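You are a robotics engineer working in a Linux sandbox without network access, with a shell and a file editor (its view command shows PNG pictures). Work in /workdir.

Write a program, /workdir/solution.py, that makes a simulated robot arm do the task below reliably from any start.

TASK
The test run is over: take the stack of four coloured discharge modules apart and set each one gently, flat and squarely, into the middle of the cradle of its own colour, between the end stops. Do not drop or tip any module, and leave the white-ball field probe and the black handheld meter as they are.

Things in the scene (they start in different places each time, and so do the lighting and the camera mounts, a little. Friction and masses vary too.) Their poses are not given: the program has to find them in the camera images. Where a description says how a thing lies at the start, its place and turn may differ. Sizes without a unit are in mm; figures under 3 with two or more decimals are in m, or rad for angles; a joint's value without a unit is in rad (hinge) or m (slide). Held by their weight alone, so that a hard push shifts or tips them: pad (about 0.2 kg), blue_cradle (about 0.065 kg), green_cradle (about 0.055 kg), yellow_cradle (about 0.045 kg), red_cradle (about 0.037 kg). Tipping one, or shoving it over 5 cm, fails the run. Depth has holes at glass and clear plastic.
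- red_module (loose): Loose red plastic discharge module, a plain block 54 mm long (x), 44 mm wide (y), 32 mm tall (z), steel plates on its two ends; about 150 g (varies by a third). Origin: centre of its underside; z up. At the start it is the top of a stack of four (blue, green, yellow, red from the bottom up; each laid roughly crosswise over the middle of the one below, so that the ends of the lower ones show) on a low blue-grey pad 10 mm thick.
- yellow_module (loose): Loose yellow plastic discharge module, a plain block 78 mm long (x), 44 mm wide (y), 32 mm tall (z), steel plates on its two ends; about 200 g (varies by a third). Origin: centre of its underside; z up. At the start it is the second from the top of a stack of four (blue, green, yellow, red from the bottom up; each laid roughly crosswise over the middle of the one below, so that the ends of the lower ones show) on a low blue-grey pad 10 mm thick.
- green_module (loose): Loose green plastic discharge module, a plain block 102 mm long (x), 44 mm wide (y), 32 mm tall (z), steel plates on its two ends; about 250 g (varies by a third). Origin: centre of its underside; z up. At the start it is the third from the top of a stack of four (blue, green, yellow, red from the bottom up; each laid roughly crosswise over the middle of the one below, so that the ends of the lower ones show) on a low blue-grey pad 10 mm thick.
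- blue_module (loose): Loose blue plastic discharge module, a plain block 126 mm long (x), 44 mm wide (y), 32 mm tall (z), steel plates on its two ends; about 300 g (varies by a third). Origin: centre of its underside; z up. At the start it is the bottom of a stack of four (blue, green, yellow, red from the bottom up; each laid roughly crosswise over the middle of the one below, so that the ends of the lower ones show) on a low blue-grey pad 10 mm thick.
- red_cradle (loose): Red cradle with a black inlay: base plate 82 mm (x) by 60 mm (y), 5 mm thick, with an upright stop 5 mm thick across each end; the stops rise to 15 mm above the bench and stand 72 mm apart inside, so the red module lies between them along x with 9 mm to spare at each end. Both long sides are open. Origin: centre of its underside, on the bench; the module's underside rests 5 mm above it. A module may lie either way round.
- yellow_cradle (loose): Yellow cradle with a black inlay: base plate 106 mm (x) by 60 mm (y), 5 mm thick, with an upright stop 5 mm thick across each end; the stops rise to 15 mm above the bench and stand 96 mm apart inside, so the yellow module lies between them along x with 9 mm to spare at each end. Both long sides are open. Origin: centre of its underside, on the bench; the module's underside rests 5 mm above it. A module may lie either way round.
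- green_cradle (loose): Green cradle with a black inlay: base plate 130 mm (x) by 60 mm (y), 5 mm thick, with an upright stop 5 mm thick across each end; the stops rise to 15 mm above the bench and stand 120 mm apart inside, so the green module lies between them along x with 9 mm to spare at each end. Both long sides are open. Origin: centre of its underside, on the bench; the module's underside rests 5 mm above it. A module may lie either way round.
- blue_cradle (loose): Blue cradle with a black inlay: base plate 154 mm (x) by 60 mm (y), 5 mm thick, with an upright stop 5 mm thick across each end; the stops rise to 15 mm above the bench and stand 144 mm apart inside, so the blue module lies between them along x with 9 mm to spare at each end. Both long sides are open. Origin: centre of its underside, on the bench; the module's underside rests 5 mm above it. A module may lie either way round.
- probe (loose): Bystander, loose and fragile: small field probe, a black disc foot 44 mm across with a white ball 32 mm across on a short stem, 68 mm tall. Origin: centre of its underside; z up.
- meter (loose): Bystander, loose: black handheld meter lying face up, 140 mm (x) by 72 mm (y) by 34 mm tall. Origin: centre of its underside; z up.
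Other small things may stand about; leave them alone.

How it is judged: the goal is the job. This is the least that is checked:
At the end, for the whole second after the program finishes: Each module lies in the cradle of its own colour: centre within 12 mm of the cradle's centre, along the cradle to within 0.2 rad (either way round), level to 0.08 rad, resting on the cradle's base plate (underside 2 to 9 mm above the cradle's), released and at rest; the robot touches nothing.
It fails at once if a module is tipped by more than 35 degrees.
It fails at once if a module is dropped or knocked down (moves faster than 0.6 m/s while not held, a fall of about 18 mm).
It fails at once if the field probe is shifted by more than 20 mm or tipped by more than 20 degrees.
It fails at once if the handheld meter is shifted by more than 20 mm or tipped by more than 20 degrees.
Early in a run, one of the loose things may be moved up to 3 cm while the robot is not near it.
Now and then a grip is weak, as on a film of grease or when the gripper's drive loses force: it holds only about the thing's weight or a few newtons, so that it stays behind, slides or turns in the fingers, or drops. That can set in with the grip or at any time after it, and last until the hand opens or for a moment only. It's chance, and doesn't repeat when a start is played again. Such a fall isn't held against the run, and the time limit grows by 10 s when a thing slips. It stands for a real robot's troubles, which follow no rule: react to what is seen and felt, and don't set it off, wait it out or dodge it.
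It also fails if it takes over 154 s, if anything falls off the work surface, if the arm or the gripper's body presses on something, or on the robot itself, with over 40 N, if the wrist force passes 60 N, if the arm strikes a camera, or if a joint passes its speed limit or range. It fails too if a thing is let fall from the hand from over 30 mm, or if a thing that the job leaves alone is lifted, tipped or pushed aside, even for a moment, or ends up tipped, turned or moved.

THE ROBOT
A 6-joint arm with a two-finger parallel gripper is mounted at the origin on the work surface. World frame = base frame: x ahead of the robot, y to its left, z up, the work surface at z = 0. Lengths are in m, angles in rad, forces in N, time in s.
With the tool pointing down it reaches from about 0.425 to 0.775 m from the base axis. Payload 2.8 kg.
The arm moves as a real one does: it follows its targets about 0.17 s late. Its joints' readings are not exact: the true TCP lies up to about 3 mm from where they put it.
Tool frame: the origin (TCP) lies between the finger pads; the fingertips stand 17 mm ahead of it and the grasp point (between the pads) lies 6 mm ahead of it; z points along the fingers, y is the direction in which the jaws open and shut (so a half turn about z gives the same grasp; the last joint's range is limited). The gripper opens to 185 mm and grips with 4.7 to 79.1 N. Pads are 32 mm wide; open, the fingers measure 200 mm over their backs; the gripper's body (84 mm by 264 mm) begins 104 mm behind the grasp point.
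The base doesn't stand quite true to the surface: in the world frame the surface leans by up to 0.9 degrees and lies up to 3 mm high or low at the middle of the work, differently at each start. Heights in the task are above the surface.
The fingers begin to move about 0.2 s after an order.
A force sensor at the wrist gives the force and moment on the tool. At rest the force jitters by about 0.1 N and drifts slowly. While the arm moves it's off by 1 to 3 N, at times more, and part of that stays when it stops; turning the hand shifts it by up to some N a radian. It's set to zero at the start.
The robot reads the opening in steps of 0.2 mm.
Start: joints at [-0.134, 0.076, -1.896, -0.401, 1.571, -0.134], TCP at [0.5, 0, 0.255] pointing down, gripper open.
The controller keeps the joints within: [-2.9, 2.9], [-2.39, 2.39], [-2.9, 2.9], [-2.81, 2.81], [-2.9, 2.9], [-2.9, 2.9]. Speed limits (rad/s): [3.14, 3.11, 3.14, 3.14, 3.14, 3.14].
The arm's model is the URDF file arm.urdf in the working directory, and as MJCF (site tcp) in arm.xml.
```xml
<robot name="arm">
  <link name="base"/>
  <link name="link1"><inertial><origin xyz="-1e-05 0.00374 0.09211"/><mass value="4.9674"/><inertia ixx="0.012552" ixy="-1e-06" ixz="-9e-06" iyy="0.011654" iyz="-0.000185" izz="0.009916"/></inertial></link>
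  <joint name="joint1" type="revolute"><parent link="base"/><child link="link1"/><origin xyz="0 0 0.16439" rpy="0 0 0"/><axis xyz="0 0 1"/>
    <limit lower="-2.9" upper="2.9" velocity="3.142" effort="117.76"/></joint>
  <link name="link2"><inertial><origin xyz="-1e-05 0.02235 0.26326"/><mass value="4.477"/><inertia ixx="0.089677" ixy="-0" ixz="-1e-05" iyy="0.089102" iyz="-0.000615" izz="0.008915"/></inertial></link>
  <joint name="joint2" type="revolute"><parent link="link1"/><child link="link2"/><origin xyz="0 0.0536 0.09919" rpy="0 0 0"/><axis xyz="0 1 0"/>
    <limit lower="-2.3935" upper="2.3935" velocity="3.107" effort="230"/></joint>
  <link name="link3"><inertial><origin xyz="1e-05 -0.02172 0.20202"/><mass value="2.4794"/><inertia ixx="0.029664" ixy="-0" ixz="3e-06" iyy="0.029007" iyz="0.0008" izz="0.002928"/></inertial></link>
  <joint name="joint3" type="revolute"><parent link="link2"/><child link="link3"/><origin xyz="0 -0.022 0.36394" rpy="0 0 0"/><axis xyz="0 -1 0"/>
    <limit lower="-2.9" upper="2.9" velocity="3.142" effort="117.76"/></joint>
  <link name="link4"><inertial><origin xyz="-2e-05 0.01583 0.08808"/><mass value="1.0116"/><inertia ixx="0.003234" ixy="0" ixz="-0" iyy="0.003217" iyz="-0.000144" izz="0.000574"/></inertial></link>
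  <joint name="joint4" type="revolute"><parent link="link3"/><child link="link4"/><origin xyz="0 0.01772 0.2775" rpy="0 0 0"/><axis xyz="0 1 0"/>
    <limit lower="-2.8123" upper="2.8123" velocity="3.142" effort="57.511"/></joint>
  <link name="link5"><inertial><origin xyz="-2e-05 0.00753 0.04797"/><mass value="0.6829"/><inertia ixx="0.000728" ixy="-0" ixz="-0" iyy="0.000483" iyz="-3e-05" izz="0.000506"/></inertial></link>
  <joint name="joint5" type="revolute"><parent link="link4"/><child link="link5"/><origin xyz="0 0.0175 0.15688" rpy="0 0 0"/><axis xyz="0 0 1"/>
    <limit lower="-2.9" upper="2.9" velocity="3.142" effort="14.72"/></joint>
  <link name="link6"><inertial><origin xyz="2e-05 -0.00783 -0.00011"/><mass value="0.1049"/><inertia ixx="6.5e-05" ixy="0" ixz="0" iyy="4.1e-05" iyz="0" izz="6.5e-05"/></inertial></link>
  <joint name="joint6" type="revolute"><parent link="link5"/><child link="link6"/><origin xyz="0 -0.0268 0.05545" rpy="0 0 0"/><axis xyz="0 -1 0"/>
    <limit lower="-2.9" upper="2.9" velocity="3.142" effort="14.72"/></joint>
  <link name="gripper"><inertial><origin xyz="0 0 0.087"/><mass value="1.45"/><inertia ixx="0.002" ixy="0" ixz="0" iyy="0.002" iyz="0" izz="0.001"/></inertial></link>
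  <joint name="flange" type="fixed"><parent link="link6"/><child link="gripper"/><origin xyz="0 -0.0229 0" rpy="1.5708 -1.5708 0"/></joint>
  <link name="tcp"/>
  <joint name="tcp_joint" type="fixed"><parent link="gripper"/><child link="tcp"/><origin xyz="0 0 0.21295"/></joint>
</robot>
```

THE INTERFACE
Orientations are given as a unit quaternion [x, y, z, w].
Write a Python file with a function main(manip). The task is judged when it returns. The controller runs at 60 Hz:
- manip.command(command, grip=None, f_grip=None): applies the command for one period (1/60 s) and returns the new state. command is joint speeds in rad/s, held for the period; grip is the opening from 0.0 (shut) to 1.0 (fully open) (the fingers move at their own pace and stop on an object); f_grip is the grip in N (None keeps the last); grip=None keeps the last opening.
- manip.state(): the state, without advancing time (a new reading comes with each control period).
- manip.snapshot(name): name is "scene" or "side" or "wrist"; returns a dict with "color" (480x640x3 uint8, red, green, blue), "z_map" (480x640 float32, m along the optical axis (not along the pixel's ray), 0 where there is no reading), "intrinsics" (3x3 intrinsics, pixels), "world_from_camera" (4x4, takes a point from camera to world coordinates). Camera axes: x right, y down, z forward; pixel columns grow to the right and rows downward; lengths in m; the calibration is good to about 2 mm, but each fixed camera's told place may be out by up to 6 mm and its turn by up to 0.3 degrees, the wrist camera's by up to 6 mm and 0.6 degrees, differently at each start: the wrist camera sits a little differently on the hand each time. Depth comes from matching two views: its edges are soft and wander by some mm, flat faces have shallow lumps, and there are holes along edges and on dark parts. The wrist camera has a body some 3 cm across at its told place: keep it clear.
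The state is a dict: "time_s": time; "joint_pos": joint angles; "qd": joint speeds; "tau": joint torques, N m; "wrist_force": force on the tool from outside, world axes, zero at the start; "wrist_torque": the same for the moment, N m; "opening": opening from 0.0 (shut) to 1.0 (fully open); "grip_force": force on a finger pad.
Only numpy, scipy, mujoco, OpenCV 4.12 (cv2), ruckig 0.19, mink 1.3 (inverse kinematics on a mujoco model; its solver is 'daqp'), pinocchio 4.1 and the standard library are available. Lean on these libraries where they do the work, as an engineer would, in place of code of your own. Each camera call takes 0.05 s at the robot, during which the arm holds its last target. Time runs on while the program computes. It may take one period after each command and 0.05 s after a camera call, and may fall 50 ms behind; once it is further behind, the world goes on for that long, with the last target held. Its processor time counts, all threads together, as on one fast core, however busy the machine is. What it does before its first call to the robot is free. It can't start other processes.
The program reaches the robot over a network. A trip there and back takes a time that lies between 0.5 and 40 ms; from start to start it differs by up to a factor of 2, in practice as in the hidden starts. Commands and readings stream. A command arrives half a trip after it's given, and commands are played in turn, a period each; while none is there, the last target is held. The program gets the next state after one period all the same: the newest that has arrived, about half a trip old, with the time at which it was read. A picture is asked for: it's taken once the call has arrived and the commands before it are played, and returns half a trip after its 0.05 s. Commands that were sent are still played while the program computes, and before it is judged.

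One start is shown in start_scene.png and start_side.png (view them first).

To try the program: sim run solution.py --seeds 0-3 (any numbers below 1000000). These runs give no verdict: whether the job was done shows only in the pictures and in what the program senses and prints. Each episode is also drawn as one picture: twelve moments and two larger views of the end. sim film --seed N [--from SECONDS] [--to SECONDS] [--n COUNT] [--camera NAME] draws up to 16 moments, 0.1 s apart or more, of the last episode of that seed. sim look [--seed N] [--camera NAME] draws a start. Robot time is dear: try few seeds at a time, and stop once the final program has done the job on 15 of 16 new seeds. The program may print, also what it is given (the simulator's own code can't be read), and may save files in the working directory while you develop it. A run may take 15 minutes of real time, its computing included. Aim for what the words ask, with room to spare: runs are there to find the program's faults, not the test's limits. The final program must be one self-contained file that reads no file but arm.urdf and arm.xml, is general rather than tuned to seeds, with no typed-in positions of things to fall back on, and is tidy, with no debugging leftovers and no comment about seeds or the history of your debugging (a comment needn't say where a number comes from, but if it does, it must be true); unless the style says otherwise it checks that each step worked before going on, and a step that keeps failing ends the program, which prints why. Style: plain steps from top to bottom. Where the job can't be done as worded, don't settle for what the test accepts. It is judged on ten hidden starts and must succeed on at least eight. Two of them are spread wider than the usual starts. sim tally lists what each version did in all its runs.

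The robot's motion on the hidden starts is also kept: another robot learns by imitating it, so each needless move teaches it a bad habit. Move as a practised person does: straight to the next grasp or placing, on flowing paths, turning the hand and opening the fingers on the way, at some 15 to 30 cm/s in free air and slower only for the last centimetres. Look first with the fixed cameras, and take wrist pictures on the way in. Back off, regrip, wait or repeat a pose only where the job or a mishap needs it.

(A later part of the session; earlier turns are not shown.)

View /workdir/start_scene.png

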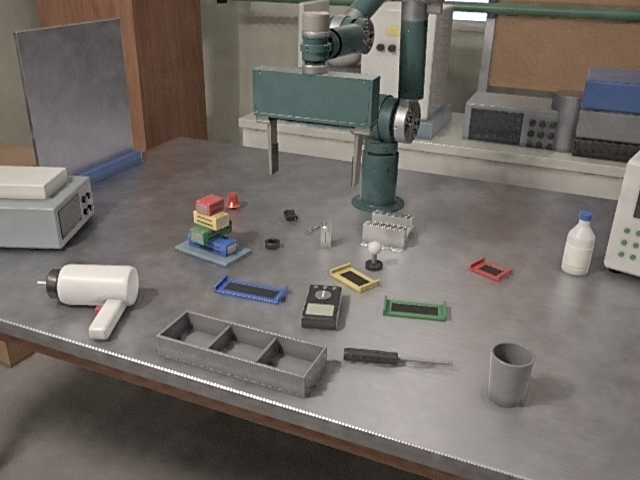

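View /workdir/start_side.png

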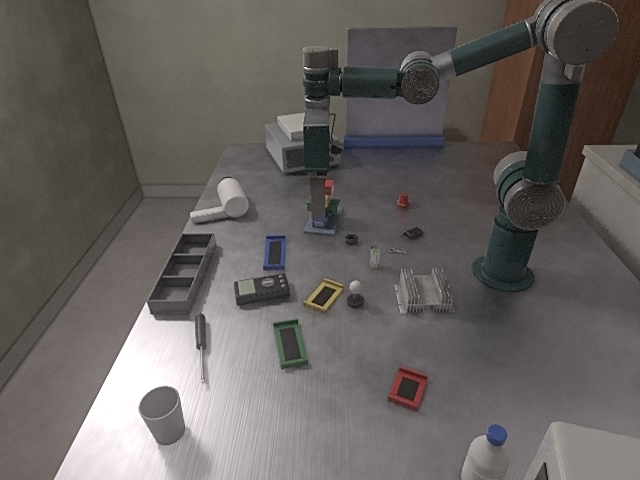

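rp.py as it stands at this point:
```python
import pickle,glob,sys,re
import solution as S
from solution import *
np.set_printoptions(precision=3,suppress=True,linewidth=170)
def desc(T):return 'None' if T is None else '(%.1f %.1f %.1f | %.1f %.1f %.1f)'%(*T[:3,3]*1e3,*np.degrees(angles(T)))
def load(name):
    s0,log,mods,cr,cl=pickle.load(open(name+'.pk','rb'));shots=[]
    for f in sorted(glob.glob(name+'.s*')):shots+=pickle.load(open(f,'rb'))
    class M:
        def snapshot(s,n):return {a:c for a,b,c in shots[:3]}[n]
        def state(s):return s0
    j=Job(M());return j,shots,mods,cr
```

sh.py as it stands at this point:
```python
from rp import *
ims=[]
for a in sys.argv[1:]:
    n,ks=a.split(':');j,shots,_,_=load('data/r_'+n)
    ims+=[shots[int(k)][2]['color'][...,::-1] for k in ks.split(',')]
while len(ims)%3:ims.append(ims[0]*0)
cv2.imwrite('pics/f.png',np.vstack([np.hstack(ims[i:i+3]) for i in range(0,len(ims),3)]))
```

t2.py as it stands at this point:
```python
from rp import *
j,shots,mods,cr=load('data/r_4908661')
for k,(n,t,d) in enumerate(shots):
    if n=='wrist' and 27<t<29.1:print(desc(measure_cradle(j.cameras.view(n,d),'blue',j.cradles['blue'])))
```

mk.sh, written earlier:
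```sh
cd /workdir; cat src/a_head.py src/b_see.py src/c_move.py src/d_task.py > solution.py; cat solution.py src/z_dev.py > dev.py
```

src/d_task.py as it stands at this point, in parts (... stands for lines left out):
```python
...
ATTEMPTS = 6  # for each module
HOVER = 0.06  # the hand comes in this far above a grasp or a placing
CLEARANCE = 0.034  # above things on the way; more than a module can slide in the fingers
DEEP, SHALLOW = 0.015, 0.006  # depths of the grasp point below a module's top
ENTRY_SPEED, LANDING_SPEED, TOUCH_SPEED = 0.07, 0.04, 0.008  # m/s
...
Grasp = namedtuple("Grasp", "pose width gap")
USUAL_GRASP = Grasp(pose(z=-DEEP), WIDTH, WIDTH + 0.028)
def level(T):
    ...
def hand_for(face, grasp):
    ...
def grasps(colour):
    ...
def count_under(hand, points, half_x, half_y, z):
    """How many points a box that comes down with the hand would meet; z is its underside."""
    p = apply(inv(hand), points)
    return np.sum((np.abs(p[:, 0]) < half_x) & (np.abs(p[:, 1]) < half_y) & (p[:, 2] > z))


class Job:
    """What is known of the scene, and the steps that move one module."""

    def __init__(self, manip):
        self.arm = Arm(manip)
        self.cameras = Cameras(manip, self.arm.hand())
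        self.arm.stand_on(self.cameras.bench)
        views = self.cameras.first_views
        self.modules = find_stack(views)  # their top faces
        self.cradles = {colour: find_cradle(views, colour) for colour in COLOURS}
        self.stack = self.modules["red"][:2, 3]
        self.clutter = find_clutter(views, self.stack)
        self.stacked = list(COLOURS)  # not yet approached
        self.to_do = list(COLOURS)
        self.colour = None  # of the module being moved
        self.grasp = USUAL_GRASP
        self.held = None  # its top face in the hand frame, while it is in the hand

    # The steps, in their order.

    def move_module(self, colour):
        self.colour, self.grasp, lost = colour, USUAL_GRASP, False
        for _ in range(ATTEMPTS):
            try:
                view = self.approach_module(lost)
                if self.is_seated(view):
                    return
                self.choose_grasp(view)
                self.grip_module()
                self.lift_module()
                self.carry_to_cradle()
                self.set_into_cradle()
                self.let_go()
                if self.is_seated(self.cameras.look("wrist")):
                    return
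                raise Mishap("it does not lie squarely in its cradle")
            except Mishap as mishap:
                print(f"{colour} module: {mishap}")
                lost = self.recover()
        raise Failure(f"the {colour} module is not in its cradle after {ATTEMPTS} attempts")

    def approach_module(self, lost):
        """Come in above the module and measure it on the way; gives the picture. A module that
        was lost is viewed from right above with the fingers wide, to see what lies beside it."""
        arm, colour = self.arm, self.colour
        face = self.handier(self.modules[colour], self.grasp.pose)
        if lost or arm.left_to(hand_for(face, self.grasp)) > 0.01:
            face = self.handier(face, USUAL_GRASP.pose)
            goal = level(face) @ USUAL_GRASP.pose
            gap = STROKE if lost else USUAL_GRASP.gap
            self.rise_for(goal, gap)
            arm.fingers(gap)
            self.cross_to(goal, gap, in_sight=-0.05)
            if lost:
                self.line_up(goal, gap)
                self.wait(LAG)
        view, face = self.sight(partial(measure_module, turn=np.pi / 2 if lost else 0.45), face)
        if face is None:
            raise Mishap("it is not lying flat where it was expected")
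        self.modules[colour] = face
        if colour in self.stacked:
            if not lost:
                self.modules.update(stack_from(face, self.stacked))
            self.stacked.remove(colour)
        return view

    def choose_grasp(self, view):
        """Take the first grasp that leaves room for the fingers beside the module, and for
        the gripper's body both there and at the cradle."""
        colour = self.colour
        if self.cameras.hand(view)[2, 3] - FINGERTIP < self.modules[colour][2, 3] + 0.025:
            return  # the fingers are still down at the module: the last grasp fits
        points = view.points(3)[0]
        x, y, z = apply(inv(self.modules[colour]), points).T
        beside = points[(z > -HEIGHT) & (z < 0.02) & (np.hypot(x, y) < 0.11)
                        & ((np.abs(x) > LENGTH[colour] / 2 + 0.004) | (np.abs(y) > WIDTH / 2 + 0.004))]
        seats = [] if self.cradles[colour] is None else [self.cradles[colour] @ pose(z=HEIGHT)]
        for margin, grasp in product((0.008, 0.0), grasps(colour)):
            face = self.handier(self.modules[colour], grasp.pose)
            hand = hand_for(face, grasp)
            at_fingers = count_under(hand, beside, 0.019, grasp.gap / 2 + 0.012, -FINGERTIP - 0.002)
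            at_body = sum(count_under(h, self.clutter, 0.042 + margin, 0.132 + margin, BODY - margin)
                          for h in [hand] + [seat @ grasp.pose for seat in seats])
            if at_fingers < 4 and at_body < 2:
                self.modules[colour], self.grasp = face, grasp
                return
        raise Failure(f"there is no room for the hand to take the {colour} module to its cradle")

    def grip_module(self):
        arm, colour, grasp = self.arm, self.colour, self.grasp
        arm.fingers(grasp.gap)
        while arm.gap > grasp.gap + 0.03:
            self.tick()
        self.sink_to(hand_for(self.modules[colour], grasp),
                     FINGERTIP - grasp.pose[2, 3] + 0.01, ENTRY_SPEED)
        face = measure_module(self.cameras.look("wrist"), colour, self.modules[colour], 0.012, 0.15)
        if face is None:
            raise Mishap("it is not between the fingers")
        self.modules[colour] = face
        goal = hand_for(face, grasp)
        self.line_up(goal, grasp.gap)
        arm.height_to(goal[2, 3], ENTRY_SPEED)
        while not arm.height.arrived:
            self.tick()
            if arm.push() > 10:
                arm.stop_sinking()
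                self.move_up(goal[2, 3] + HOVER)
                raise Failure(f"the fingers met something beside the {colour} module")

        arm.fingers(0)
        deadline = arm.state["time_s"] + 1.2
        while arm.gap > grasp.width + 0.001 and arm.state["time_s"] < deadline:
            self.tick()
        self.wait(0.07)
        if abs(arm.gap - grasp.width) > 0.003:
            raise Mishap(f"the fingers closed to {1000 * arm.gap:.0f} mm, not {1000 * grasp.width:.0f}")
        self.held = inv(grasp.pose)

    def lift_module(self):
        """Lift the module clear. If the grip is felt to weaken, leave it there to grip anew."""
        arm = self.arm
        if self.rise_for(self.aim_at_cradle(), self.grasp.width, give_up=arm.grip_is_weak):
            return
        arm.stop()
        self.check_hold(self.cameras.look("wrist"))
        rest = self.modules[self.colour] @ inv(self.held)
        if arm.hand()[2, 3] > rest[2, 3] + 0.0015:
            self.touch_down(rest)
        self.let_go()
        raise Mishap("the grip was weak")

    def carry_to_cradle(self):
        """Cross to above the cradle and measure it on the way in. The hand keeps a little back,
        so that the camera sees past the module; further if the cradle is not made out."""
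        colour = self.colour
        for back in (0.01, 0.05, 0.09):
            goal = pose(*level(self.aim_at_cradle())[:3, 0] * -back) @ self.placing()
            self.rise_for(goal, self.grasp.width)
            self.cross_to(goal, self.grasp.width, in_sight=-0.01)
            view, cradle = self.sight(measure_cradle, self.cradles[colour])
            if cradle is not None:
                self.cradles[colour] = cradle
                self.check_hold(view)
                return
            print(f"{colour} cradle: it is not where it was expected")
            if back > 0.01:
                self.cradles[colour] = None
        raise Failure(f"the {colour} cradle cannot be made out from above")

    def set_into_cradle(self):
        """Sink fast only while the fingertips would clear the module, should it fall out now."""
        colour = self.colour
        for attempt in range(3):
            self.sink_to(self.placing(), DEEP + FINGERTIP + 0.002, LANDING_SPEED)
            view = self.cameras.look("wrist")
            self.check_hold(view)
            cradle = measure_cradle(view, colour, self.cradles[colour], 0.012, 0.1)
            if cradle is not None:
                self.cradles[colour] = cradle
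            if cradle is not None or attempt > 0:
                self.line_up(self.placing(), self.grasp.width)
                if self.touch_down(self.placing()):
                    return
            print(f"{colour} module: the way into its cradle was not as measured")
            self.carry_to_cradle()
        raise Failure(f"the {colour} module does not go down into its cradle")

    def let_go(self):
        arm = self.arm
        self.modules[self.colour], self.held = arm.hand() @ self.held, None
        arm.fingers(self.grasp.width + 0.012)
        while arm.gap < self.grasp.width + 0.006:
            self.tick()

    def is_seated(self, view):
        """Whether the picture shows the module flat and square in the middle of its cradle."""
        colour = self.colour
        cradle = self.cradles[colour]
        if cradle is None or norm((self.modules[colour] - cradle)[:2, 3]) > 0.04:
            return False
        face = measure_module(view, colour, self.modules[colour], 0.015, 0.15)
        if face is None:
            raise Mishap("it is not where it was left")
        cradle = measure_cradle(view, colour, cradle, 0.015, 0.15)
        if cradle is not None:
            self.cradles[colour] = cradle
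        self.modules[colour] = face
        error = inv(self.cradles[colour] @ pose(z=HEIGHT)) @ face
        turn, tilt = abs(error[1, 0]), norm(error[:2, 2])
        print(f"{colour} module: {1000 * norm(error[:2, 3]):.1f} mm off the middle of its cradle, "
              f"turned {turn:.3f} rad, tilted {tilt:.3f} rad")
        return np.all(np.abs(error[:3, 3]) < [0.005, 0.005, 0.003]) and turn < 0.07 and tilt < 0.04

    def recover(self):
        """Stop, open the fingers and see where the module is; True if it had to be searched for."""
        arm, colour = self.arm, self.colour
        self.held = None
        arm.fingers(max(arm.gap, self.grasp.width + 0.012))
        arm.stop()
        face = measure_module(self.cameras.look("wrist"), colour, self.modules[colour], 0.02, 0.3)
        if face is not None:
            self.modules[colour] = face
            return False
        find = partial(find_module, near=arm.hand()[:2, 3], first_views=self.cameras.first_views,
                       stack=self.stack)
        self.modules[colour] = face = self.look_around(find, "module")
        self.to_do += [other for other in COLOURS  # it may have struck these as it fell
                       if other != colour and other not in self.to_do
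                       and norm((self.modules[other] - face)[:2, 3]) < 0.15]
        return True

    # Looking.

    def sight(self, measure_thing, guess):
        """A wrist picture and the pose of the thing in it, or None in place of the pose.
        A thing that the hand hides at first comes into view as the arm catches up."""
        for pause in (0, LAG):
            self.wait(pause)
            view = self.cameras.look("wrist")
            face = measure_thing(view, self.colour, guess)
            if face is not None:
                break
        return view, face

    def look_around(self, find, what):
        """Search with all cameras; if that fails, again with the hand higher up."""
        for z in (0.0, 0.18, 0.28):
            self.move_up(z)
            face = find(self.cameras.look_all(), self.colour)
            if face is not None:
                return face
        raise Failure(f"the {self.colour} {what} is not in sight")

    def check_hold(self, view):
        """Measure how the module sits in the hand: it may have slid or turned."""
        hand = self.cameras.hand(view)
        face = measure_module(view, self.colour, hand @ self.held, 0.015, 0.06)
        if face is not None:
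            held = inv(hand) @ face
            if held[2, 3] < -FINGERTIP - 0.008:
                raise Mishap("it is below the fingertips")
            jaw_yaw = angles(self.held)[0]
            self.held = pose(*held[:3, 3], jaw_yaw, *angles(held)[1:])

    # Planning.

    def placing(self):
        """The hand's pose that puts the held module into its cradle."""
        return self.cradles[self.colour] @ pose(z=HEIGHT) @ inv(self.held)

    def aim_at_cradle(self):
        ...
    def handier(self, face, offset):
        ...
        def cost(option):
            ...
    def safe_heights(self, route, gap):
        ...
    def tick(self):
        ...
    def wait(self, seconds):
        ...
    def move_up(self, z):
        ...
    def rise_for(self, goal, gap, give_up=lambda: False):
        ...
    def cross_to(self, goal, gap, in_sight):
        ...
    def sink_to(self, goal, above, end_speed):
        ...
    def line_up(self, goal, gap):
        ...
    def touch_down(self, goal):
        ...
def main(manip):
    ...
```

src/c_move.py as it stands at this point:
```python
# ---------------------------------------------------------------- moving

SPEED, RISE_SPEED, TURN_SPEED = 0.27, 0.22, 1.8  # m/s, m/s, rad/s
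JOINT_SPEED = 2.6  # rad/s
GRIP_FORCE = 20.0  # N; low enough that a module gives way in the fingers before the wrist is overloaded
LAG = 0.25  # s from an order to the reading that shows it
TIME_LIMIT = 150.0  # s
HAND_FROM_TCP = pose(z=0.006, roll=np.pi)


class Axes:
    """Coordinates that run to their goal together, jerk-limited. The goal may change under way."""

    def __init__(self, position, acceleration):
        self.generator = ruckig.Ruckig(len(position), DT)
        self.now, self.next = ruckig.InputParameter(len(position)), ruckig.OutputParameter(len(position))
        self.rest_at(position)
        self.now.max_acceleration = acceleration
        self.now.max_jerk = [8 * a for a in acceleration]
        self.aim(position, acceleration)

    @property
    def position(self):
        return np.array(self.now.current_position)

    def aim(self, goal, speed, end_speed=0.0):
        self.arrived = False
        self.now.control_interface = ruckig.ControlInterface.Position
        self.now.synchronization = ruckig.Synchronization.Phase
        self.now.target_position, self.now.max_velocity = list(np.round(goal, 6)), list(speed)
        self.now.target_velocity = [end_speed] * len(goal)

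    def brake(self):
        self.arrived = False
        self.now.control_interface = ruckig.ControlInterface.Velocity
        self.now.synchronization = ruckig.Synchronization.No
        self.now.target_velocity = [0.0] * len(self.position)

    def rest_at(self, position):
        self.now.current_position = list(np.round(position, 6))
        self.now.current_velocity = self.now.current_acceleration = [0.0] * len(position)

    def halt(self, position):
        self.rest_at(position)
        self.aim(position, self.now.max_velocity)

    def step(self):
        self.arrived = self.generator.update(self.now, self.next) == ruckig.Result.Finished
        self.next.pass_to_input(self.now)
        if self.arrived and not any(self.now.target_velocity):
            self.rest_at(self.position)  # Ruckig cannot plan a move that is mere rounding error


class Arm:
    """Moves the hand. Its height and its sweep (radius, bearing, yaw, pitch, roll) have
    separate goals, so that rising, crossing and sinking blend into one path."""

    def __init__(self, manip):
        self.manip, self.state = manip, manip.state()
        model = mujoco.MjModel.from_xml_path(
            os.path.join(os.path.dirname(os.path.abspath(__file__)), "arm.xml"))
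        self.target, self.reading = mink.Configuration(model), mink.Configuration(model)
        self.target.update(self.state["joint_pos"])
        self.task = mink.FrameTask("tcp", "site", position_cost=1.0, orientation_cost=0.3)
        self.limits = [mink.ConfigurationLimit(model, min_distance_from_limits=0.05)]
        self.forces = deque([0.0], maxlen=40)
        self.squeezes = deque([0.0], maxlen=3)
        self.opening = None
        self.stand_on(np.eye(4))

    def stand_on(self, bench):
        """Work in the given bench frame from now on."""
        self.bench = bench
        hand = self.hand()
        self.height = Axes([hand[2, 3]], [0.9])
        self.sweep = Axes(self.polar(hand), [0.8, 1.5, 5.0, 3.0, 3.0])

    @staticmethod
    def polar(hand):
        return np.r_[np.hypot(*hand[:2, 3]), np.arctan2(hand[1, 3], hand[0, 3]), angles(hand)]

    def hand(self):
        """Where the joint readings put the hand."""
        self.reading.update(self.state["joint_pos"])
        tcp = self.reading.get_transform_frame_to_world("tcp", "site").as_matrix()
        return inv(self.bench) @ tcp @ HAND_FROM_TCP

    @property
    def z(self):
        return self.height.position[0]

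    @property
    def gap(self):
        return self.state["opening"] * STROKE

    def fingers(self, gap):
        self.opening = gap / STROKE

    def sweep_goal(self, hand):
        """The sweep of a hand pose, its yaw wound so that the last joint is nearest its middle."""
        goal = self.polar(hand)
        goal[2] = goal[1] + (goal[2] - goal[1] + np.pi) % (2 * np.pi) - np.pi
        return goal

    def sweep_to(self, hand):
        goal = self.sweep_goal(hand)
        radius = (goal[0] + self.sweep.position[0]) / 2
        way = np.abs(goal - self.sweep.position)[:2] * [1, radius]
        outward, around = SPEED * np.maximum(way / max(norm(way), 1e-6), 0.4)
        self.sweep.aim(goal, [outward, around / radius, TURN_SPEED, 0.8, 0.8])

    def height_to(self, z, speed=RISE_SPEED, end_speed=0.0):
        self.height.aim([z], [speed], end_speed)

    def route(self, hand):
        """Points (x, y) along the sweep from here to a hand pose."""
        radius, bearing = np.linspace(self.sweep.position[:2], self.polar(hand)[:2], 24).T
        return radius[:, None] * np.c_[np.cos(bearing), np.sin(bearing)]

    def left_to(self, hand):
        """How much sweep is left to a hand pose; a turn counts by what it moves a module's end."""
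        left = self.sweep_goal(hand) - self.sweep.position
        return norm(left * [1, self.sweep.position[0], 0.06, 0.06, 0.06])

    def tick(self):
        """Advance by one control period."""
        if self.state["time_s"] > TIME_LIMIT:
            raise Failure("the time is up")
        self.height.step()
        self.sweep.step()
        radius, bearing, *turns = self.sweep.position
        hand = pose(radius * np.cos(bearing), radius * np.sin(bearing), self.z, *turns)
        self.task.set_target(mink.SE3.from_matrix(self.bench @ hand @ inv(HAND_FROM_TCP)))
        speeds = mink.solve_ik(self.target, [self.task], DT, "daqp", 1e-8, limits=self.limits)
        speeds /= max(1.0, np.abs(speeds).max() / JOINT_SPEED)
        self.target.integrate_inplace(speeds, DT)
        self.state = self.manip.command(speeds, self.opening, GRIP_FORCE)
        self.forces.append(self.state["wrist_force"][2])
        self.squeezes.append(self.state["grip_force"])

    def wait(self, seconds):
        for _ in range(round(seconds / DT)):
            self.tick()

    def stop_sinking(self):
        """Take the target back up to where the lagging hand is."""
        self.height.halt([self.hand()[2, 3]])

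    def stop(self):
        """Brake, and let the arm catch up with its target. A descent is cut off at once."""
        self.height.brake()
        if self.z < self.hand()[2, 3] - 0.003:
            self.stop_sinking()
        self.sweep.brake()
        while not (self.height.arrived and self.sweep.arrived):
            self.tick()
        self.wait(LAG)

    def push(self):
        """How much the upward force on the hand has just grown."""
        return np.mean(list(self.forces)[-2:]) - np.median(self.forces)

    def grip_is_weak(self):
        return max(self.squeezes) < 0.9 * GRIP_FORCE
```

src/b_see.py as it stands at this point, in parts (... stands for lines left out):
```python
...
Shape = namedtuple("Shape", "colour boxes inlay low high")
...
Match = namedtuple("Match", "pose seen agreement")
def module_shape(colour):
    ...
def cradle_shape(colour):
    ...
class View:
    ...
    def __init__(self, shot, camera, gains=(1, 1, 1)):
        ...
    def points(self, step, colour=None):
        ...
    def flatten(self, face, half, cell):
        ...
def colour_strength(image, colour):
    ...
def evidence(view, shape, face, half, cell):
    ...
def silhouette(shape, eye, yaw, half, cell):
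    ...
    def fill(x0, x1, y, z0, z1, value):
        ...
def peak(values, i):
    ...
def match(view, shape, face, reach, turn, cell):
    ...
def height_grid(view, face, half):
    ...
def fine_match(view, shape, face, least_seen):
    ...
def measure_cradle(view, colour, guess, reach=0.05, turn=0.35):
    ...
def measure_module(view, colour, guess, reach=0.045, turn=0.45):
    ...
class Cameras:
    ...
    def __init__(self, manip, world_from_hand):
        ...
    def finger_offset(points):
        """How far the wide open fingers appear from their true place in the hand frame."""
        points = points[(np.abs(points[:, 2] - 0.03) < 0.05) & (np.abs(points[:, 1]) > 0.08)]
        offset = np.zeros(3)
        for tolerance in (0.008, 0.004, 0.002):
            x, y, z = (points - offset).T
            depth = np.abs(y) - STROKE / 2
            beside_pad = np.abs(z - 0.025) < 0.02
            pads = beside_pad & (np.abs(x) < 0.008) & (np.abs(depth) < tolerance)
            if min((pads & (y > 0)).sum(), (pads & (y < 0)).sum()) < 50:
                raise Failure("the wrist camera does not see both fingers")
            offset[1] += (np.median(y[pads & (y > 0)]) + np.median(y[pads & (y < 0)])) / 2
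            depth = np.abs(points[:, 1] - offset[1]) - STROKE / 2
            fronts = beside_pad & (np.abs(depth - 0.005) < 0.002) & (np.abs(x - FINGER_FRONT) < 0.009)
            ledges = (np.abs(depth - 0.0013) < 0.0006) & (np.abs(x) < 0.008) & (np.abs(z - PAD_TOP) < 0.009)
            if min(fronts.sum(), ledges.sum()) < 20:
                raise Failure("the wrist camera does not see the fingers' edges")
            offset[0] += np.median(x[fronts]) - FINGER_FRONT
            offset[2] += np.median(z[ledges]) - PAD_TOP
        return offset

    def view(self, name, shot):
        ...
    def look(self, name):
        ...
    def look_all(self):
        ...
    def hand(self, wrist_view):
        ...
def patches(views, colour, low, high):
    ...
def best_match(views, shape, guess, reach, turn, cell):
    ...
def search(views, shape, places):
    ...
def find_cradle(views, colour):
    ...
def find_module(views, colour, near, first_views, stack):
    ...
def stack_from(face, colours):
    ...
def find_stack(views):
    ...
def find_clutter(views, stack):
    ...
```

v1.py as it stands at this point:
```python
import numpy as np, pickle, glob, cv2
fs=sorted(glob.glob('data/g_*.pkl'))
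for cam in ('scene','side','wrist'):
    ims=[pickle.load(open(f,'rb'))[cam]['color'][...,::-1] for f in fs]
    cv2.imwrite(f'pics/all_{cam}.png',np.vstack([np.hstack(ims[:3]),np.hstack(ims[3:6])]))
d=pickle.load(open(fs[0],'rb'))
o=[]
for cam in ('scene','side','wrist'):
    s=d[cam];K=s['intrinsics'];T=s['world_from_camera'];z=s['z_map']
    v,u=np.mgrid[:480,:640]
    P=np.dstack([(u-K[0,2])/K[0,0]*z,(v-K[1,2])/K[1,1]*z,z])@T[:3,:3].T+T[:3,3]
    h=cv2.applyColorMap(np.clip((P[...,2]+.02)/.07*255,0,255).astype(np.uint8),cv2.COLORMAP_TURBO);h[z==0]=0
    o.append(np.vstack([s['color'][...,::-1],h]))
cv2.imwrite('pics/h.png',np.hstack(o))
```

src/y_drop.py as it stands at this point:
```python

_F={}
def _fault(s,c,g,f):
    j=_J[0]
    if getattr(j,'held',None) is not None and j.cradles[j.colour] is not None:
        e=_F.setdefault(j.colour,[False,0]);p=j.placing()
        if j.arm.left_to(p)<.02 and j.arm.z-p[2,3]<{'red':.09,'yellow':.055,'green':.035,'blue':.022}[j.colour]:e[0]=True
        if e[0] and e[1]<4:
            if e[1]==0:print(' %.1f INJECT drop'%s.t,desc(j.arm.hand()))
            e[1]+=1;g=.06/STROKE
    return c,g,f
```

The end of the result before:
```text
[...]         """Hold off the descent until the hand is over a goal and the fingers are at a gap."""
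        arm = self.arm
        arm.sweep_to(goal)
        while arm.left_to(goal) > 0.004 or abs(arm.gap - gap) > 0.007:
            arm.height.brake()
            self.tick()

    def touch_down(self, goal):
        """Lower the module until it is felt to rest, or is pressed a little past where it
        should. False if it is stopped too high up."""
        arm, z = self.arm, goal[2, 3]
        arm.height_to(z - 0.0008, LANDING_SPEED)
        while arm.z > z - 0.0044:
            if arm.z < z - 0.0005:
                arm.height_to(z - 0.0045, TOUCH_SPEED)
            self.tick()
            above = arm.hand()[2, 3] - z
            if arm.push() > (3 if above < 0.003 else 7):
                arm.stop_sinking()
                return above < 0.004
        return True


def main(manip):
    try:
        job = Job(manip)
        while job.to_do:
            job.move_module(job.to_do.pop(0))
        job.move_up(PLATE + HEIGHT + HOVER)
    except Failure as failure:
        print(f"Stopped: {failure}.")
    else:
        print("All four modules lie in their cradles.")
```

```bash
cd /workdir; python - <<'E'
def rep(a,b):
    global s
    assert a in s,a
    s=s.replace(a,b)
s=open('src/d_task.py').read()
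rep('''            goal = pose(*level(self.aim_at_cradle())[:3, 0] * -back) @ self.placing()
''','''            goal = self.aim_at_cradle()
            goal[:3, 3] -= back * level(goal)[:3, 0]
''')
open('src/d_task.py','w').write(s)
s=open('src/c_move.py').read()
rep('''        self.manip, self.state = manip, manip.state()
        model = mujoco.MjModel.from_xml_path(
            os.path.join(os.path.dirname(os.path.abspath(__file__)), "arm.xml"))
''','''        folder = "." if os.path.exists("arm.xml") else os.path.dirname(__file__)
        model = mujoco.MjModel.from_xml_path(os.path.join(folder, "arm.xml"))
        self.manip, self.state = manip, manip.state()
''')
rep("# N; low enough that a module gives way in the fingers before the wrist is overloaded","# N; moderate, so that a module that lands early can give way in the fingers")
rep("LAG = 0.25  # s from an order to the reading that shows it","LAG = 0.25  # s, roughly, from an order to the reading that shows it")
open('src/c_move.py','w').write(s)
s=open('src/b_see.py').read()
rep('''            beside_pad = np.abs(z - 0.025) < 0.02
            pads = beside_pad & (np.abs(x) < 0.008) & (np.abs(depth) < tolerance)''','''            beside_pad, mid_width = np.abs(z - 0.025) < 0.02, np.abs(x) < 0.008
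            pads = beside_pad & mid_width & (np.abs(depth) < tolerance)''')
rep("ledges = (np.abs(depth - 0.0013) < 0.0006) & (np.abs(x) < 0.008) &","ledges = mid_width & (np.abs(depth - 0.0013) < 0.0006) &")
open('src/b_see.py','w').write(s)
E
sh mk.sh; cat > t6.py <<'E'
from rp import *
rng=np.random.default_rng(0)
for f in sorted(glob.glob('data/g_*.pkl')):
    d=pickle.load(open(f,'rb'))
    class M:
        def snapshot(s,n):return d[n]
        def state(s):return d['state']
    h=Arm(M()).hand();c=Cameras(M(),h);true=h@c.mount;E=[]
    for k in range(25):
        d['wrist']['world_from_camera']=true@pose(*rng.choice([-.006,0,.006],3),*rng.choice([-.0105,.0105],3)*.7)
        try:m=Cameras(M(),h).mount;E.append(np.abs((m@inv(c.mount))[:3,3])*1e3)
        except Failure as e:print(e)
    print(np.max(E,0))
E
python t6.py
```

```text
[0.899 0.024 1.824]
[0.411 0.017 0.05 ]
[0.761 0.008 0.053]
[0.697 0.009 0.047]
[0.765 0.007 0.029]
[0.956 0.02  0.051]
```

```bash
cd /workdir; rm -f data/r_*.s*; md5sum solution.py; sim run solution.py --seeds 100-103; sim run solution.py --seeds 104-107
```

```text
29233c43a673ca93dff4ad97675f551f  solution.py
seed 100: ran (35.7 s, 0.84 s of it while the program computed)
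  peaks (forces smoothed over 0.04 s; joint_speed as a share of its limit): {'wrist_N': 12.37, 'joint_speed': 0.69}
  printed:
    red module: 0.6 mm off the middle of its cradle, turned 0.002 rad, tilted 0.004 rad
    yellow module: 0.3 mm off the middle of its cradle, turned 0.003 rad, tilted 0.001 rad
    green module: 1.7 mm off the middle of its cradle, turned 0.011 rad, tilted 0.001 rad
    blue module: 2.2 mm off the middle of its cradle, turned 0.005 rad, tilted 0.001 rad
    All four modules lie in their cradles.
seed 101: ran (38.73 s, 0.49 s of it while the program computed)
  peaks (forces smoothed over 0.04 s; joint_speed as a share of its limit): {'wrist_N': 25.41, 'joint_speed': 0.3}
  printed:
    red module: 0.1 mm off the middle of its cradle, turned 0.026 rad, tilted 0.003 rad
    yellow module: the way into its cradle was not as measured
    yellow module: 0.2 mm off the middle of its cradle, turned 0.016 rad, tilted 0.002 rad
    green module: 1.5 mm off the middle of its cradle, turned 0.001 rad, tilted 0.003 rad
    blue module: 0.2 mm off the middle of its cradle, turned 0.008 rad, tilted 0.003 rad
    All four modules lie in their cradles.
seed 102: ran (35.17 s, 0.49 s of it while the program computed)
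  peaks (forces smoothed over 0.04 s; joint_speed as a share of its limit): {'wrist_N': 9.63, 'joint_speed': 0.45}
  printed:
    red module: 0.8 mm off the middle of its cradle, turned 0.006 rad, tilted 0.004 rad
    yellow module: 2.5 mm off the middle of its cradle, turned 0.001 rad, tilted 0.002 rad
    green module: 1.0 mm off the middle of its cradle, turned 0.007 rad, tilted 0.001 rad
    blue module: 1.4 mm off the middle of its cradle, turned 0.003 rad, tilted 0.003 rad
    All four modules lie in their cradles.
seed 103: ran (32.79 s, 0.49 s of it while the program computed)
  peaks (forces smoothed over 0.04 s; joint_speed as a share of its limit): {'wrist_N': 10.86, 'joint_speed': 0.33}
  printed:
    red module: 0.3 mm off the middle of its cradle, turned 0.010 rad, tilted 0.001 rad
    yellow module: 1.0 mm off the middle of its cradle, turned 0.004 rad, tilted 0.006 rad
    green module: 1.5 mm off the middle of its cradle, turned 0.003 rad, tilted 0.003 rad
    blue module: the way into its cradle was not as measured
    blue module: 1.7 mm off the middle of its cradle, turned 0.009 rad, tilted 0.002 rad
    All four modules lie in their cradles.
seed 100 drawn, picture: /workdir/pics/film_33_100.png
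seed 101 drawn, picture: /workdir/pics/film_33_101.png
seed 102 drawn, picture: /workdir/pics/film_33_102.png
seed 103 drawn, picture: /workdir/pics/film_33_103.png
4 run
seed 104: ran (33.94 s, 0.45 s of it while the program computed)
  peaks (forces smoothed over 0.04 s; joint_speed as a share of its limit): {'wrist_N': 10.5, 'joint_speed': 0.47}
  printed:
    red module: 0.7 mm off the middle of its cradle, turned 0.003 rad, tilted 0.003 rad
    yellow module: 0.2 mm off the middle of its cradle, turned 0.023 rad, tilted 0.004 rad
    green module: 2.8 mm off the middle of its cradle, turned 0.016 rad, tilted 0.006 rad
    blue module: 0.9 mm off the middle of its cradle, turned 0.001 rad, tilted 0.002 rad
    All four modules lie in their cradles.
seed 105: ran (34.74 s, 0.92 s of it while the program computed)
  peaks (forces smoothed over 0.04 s; joint_speed as a share of its limit): {'wrist_N': 9.02, 'joint_speed': 0.57}
  printed:
    red module: 0.5 mm off the middle of its cradle, turned 0.023 rad, tilted 0.002 rad
    yellow module: 1.6 mm off the middle of its cradle, turned 0.004 rad, tilted 0.004 rad
    green module: 2.7 mm off the middle of its cradle, turned 0.014 rad, tilted 0.004 rad
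    blue module: 2.6 mm off the middle of its cradle, turned 0.007 rad, tilted 0.001 rad
    All four modules lie in their cradles.
seed 106: ran (36.08 s, 0.71 s of it while the program computed)
  peaks (forces smoothed over 0.04 s; joint_speed as a share of its limit): {'wrist_N': 10.61, 'joint_speed': 0.7}
  printed:
    red module: 1.1 mm off the middle of its cradle, turned 0.002 rad, tilted 0.003 rad
    yellow module: 1.2 mm off the middle of its cradle, turned 0.002 rad, tilted 0.003 rad
    green module: 1.6 mm off the middle of its cradle, turned 0.007 rad, tilted 0.003 rad
    blue module: 1.2 mm off the middle of its cradle, turned 0.003 rad, tilted 0.001 rad
    All four modules lie in their cradles.
seed 107: ran (38.74 s, 0.46 s of it while the program computed)
  peaks (forces smoothed over 0.04 s; joint_speed as a share of its limit): {'wrist_N': 10.71, 'joint_speed': 0.73}
  printed:
    red module: 1.7 mm off the middle of its cradle, turned 0.001 rad, tilted 0.006 rad
    yellow module: 1.7 mm off the middle of its cradle, turned 0.004 rad, tilted 0.004 rad
    green module: 1.6 mm off the middle of its cradle, turned 0.001 rad, tilted 0.002 rad
    blue module: 1.6 mm off the middle of its cradle, turned 0.009 rad, tilted 0.001 rad
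    All four modules lie in their cradles.
seed 104 drawn, picture: /workdir/pics/film_37_104.png
seed 105 drawn, picture: /workdir/pics/film_37_105.png
seed 106 drawn, picture: /workdir/pics/film_37_106.png
seed 107 drawn, picture: /workdir/pics/film_37_107.png
4 run
```

```bash
cd /workdir; sim film --seed 103 --from 26 --to 30.5 --n 16 --camera wrist; sim run dev.py --seeds 103; tail -9 $(ls -t data/r_*.txt | head -1)
```

```text
picture: /workdir/pics/part_2_103.png
seed 103: ran (32.67 s, 0.47 s of it while the program computed)
  peaks (forces smoothed over 0.04 s; joint_speed as a share of its limit): {'wrist_N': 12.48, 'joint_speed': 0.32}
  printed:
    stack (454.3 18.4 138.0 | 3.8 0.0 0.0) missing [] radii [0.48, 0.68, 0.71, 0.47]
     6.4 touch at -0.1 push 3.3 held (-0.2 -0.6 13.8 | -0.0 0.2 0.0)
    red module: 1.1 mm off the middle of its cradle, turned 0.004 rad, tilted 0.005 rad
     6.7 red seated=True (-0.0 -1.1 -0.0 | -0.2 -0.2 0.2)
     13.7 touch at -0.2 push 3.9 held (0.5 -0.4 13.5 | 0.0 0.1 -0.1)
    yellow module: 0.6 mm off the middle of its cradle, turned 0.009 rad, tilted 0.004 rad
     14.0 yellow seated=True (0.0 -0.6 -0.1 | -0.5 -0.0 0.2)
     20.9 touch at -0.0 push 3.3 held (-1.3 -0.7 13.5 | 0.0 0.3 -0.1)
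    green module: 2.2 mm off the middle of its cradle, turned 0.002 rad, tilted 0.001 rad
     21.2 green seated=True (1.8 1.2 -0.0 | -0.1 -0.0 -0.0)
    blue module: the way into its cradle was not as measured
     29.8 touch at -0.4 push 7.1 held (-0.4 -0.8 13.6 | 0.0 0.1 -0.1)
    blue module: 1.4 mm off the middle of its cradle, turned 0.010 rad, tilted 0.000 rad
     30.1 blue seated=True (1.0 1.0 -0.2 | -0.6 0.0 -0.0)
    All four modules lie in their cradles.
    /workdir/data/r_5965523 t=31.1 slow [(0, 540), (11.7, 48), (19.0, 51), (26.8, 48), (27.8, 56)] none ['27.4c']
    weak []
seed 103 drawn, picture: /workdir/pics/film_38_103.png
1 run
 26.8 #20 module blue (363.5 -288.5 121.8 | -80.0 -0.2 -0.1) d=(-0.9 -0.5 -1.5 | 0.1 0.1 -0.0)
 27.4 #21 module blue (341.2 -319.7 75.5 | -79.9 -0.0 -0.2) d=(0.4 0.8 0.0 | 0.4 0.0 -0.1)
 27.4 #21 cradle blue None d=None
 27.8 #22 cradle blue (349.8 -310.9 4.1 | -80.6 0.0 0.0) d=(0.3 -0.0 -0.3 | -0.0 0.0 0.0)
 27.8 #22 module blue (347.8 -309.6 66.3 | -80.9 0.3 -0.2) d=(0.2 -0.8 0.0 | -0.3 -0.1 0.2)
 28.5 #23 module blue (351.0 -307.9 76.2 | -80.6 0.1 -0.1) d=(-0.1 -0.2 0.0 | -0.1 0.1 -0.2)
 28.5 #23 cradle blue (350.0 -310.6 4.1 | -80.9 0.0 0.0) d=(-0.3 0.2 0.1 | -0.3 0.0 0.0)
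 30.1 #24 module blue (351.2 -312.1 35.7 | -81.0 0.0 -0.0) d=(0.7 0.4 -0.0 | -0.1 0.2 -0.1)
 30.1 #24 cradle blue (350.1 -311.3 3.9 | -80.4 0.0 0.0) d=(0.7 -0.0 -0.3 | 0.5 0.0 0.0)
```

```bash
cd /workdir; python sh.py 5965523:20,21,22; tail -10 data/r_5965523.txt | head -1; python plot.py data/r_5965523.pk 24 31; cat > t2.py <<'E'
from rp import *
j,shots,mods,cr=load('data/r_5965523')
for k in (20,21,22,23):
    v=j.cameras.view('wrist',shots[k][2]);r=match(v,cradle_shape('blue'),cr['blue'],.005,.05,.001);print(desc(inv(cr['blue'])@j.cameras.hand(v)),r[1:],desc(inv(cr['blue'])@r.pose))
E
python t2.py
```

View /workdir/pics/f.png

View /workdir/pics/plot.png

```text
 26.8 #20 cradle blue (349.8 -310.6 4.4 | -80.6 0.0 0.0) d=(-19.4 15.6 -0.6 | -0.7 0.0 0.0)
(-19.3 17.5 104.4 | 0.3 -0.3 -0.1) (np.float64(0.46838807670400606), np.float64(0.9847573204973927)) (-0.7 -0.0 0.0 | -0.5 0.0 0.0)
(7.3 -10.5 58.1 | 0.1 -0.1 -0.1) (np.float64(0.09721692718261532), np.float64(0.965183752417795)) (-0.0 -0.3 0.0 | -0.5 0.0 0.0)
(-1.9 -1.5 48.8 | -0.1 0.2 -0.2) (np.float64(0.23008849557522124), np.float64(0.9664758789860998)) (-0.5 -0.6 0.0 | -0.3 0.0 0.0)
(-2.8 2.2 58.7 | -0.1 -0.0 0.0) (np.float64(0.2602896341463415), np.float64(0.9676491732566499)) (-0.7 -0.4 0.0 | -0.3 0.0 0.0)
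```

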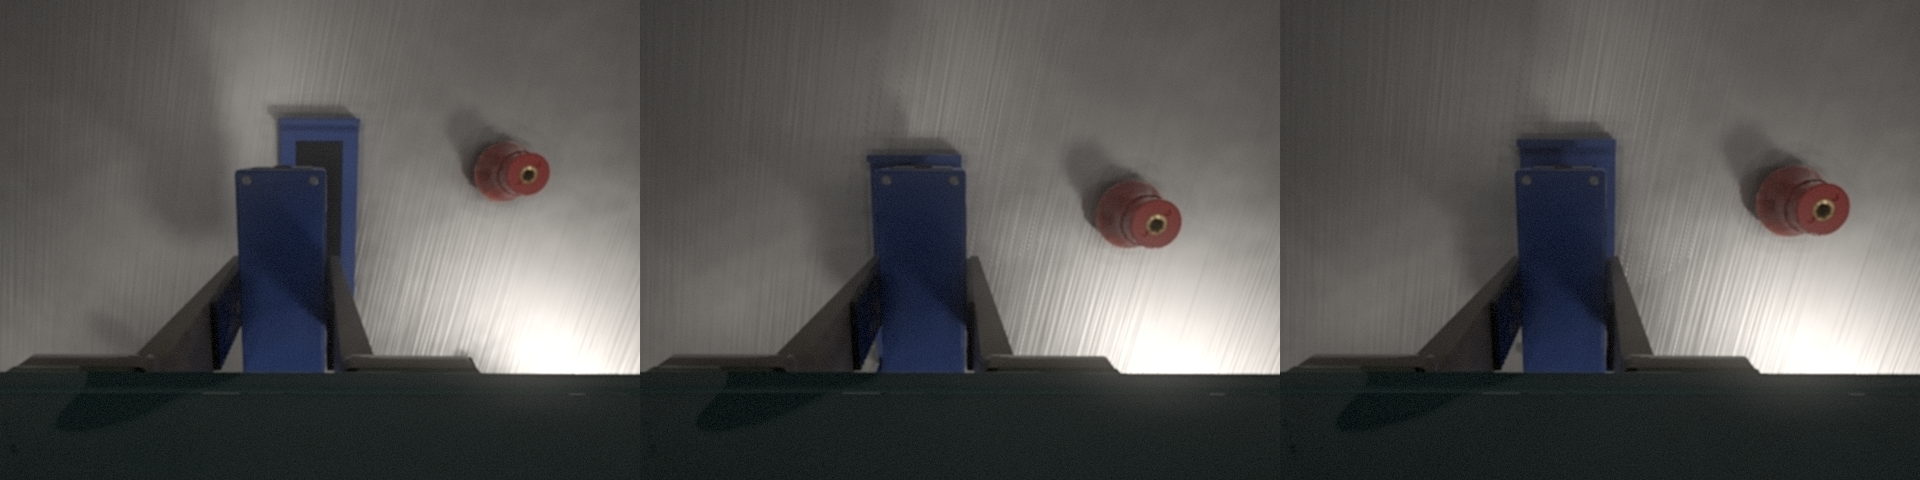

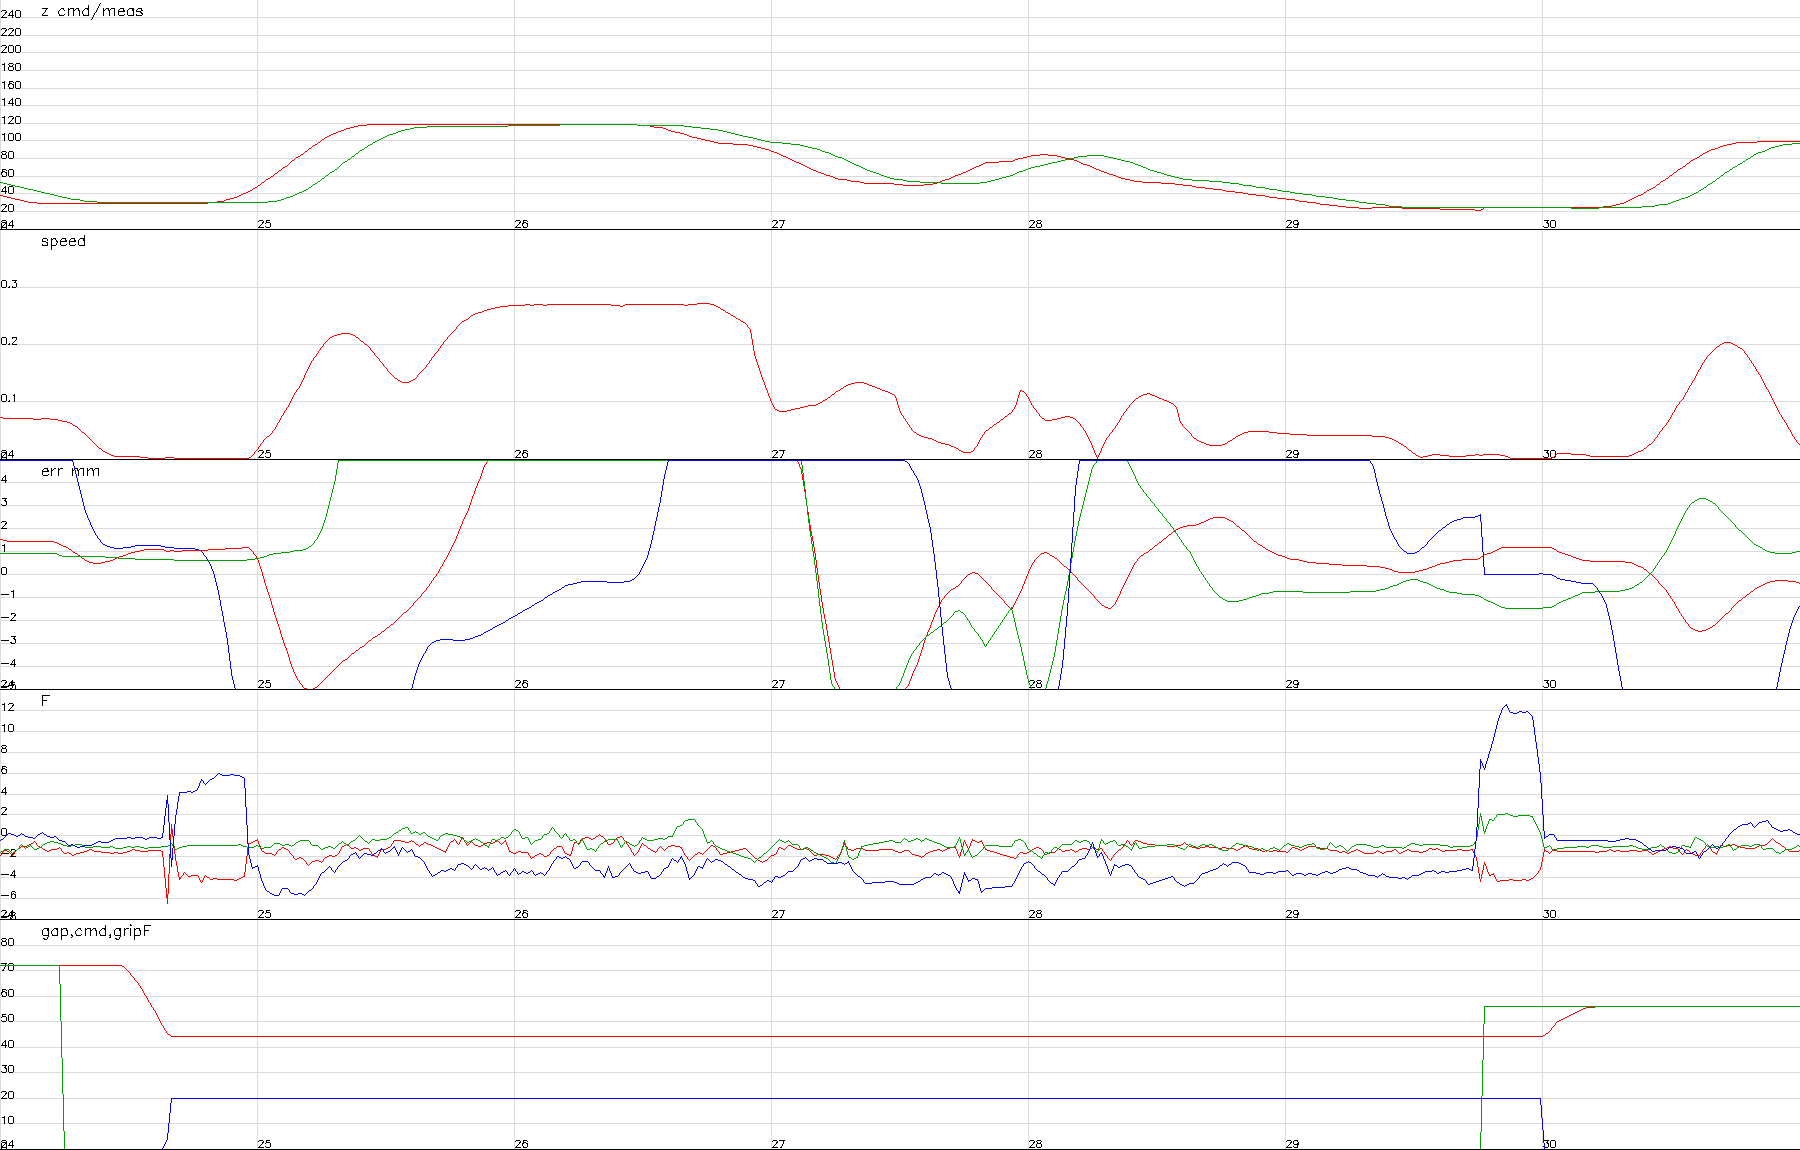

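```bash
cd /workdir; python - <<'E'
s=open('src/d_task.py').read()
a=s.index("    def set_into_cradle");b=s.index("    def let_go")
s=s[:a]+'''    def set_into_cradle(self):
        """Sink fast only while the fingertips would clear the module, should it fall out now."""
        arm, colour = self.arm, self.colour
        for attempt in range(3):
            self.sink_to(self.placing(), DEEP + FINGERTIP + 0.002, LANDING_SPEED)
            arm.height_to(min(arm.z, self.placing()[2, 3] + STOP), LANDING_SPEED)
            view, cradle = self.sight(partial(measure_cradle, reach=0.012, turn=0.1),
                                      self.cradles[colour])
            self.check_hold(view)
            if cradle is not None:
                self.cradles[colour] = cradle
            if cradle is not None or attempt > 0:
                self.line_up(self.placing(), self.grasp.width)
                if self.touch_down(self.placing()) or self.rests_on_plate():
                    return
            print(f"{colour} module: the way into its cradle was not as measured")
            self.carry_to_cradle()
        raise Failure(f"the {colour} module does not go down into its cradle")

'''+s[b:]
s=s.replace('''    # Planning.
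''','''    def rests_on_plate(self):
        """After an early touch: whether the module has merely slid down and is in place."""
        print(f"{self.colour} module: it touched early")
        self.wait(LAG)
        self.check_hold(self.cameras.look("wrist"))
        return norm((self.arm.hand() - self.placing())[:3, 3]) < 0.004

    # Planning.
''')
open('src/d_task.py','w').write(s)
E
sh mk.sh; sed -i "s/{'red':.09,'yellow':.055,'green':.035,'blue':.022}/{'red':.018,'yellow':.022,'green':.025,'blue':-1}/" src/y_drop.py; cat dev.py src/y_drop.py > dev_drop.py; sim run dev_drop.py --seeds 103
```

```text
seed 103: ran (32.8 s, 0.45 s of it while the program computed)
  peaks (forces smoothed over 0.04 s; joint_speed as a share of its limit): {'wrist_N': 34.85, 'joint_speed': 0.32}
  printed:
    stack (454.3 18.4 138.0 | 3.8 0.0 0.0) missing [] radii [0.48, 0.68, 0.71, 0.47]
     5.6 INJECT drop (385.8 285.7 50.3 | 98.9 -0.2 -0.4)
     6.0 touch at 10.9 push 13.9 held (-0.2 -0.5 13.6 | -0.0 0.2 0.1)
    red module: it touched early
    red module: 1.4 mm off the middle of its cradle, turned 0.009 rad, tilted 0.004 rad
     6.6 red seated=True (-1.4 -0.0 0.0 | 0.5 -0.0 0.2)
     12.4 INJECT drop (634.9 238.4 51.9 | 64.9 -0.0 -0.1)
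     12.8 touch at 15.6 push 9.2 held (0.6 -0.4 13.6 | 0.0 0.1 0.5)
    yellow module: it touched early
    yellow module: 1.5 mm off the middle of its cradle, turned 0.006 rad, tilted 0.003 rad
     13.5 yellow seated=True (-0.8 -1.3 -0.1 | -0.4 -0.0 -0.2)
     19.1 INJECT drop (676.6 -215.2 51.8 | -75.2 0.1 -0.3)
     19.5 touch at 18.5 push 13.3 held (-1.2 -0.7 13.5 | -0.0 0.2 0.2)
    green module: it touched early
    green module: the way into its cradle was not as measured
     22.2 touch at -0.1 push 3.6 held (0.4 -0.8 -4.0 | -0.0 0.4 1.7)
    green module: 1.7 mm off the middle of its cradle, turned 0.008 rad, tilted 0.002 rad
     22.5 green seated=True (0.5 1.7 -0.1 | -0.4 -0.1 -0.0)
     29.9 touch at -0.3 push 4.7 held (-0.5 -0.9 13.6 | -0.0 0.0 0.1)
    blue module: 1.3 mm off the middle of its cradle, turned 0.002 rad, tilted 0.002 rad
     30.2 blue seated=True (0.7 1.1 -0.2 | 0.1 -0.1 0.1)
    All four modules lie in their cradles.
    /workdir/data/r_6037659 t=31.2 slow [(0, 523), (28.0, 52)] none ['28.6c']
    weak []
seed 103 drawn, picture: /workdir/pics/film_39_103.png
1 run
```

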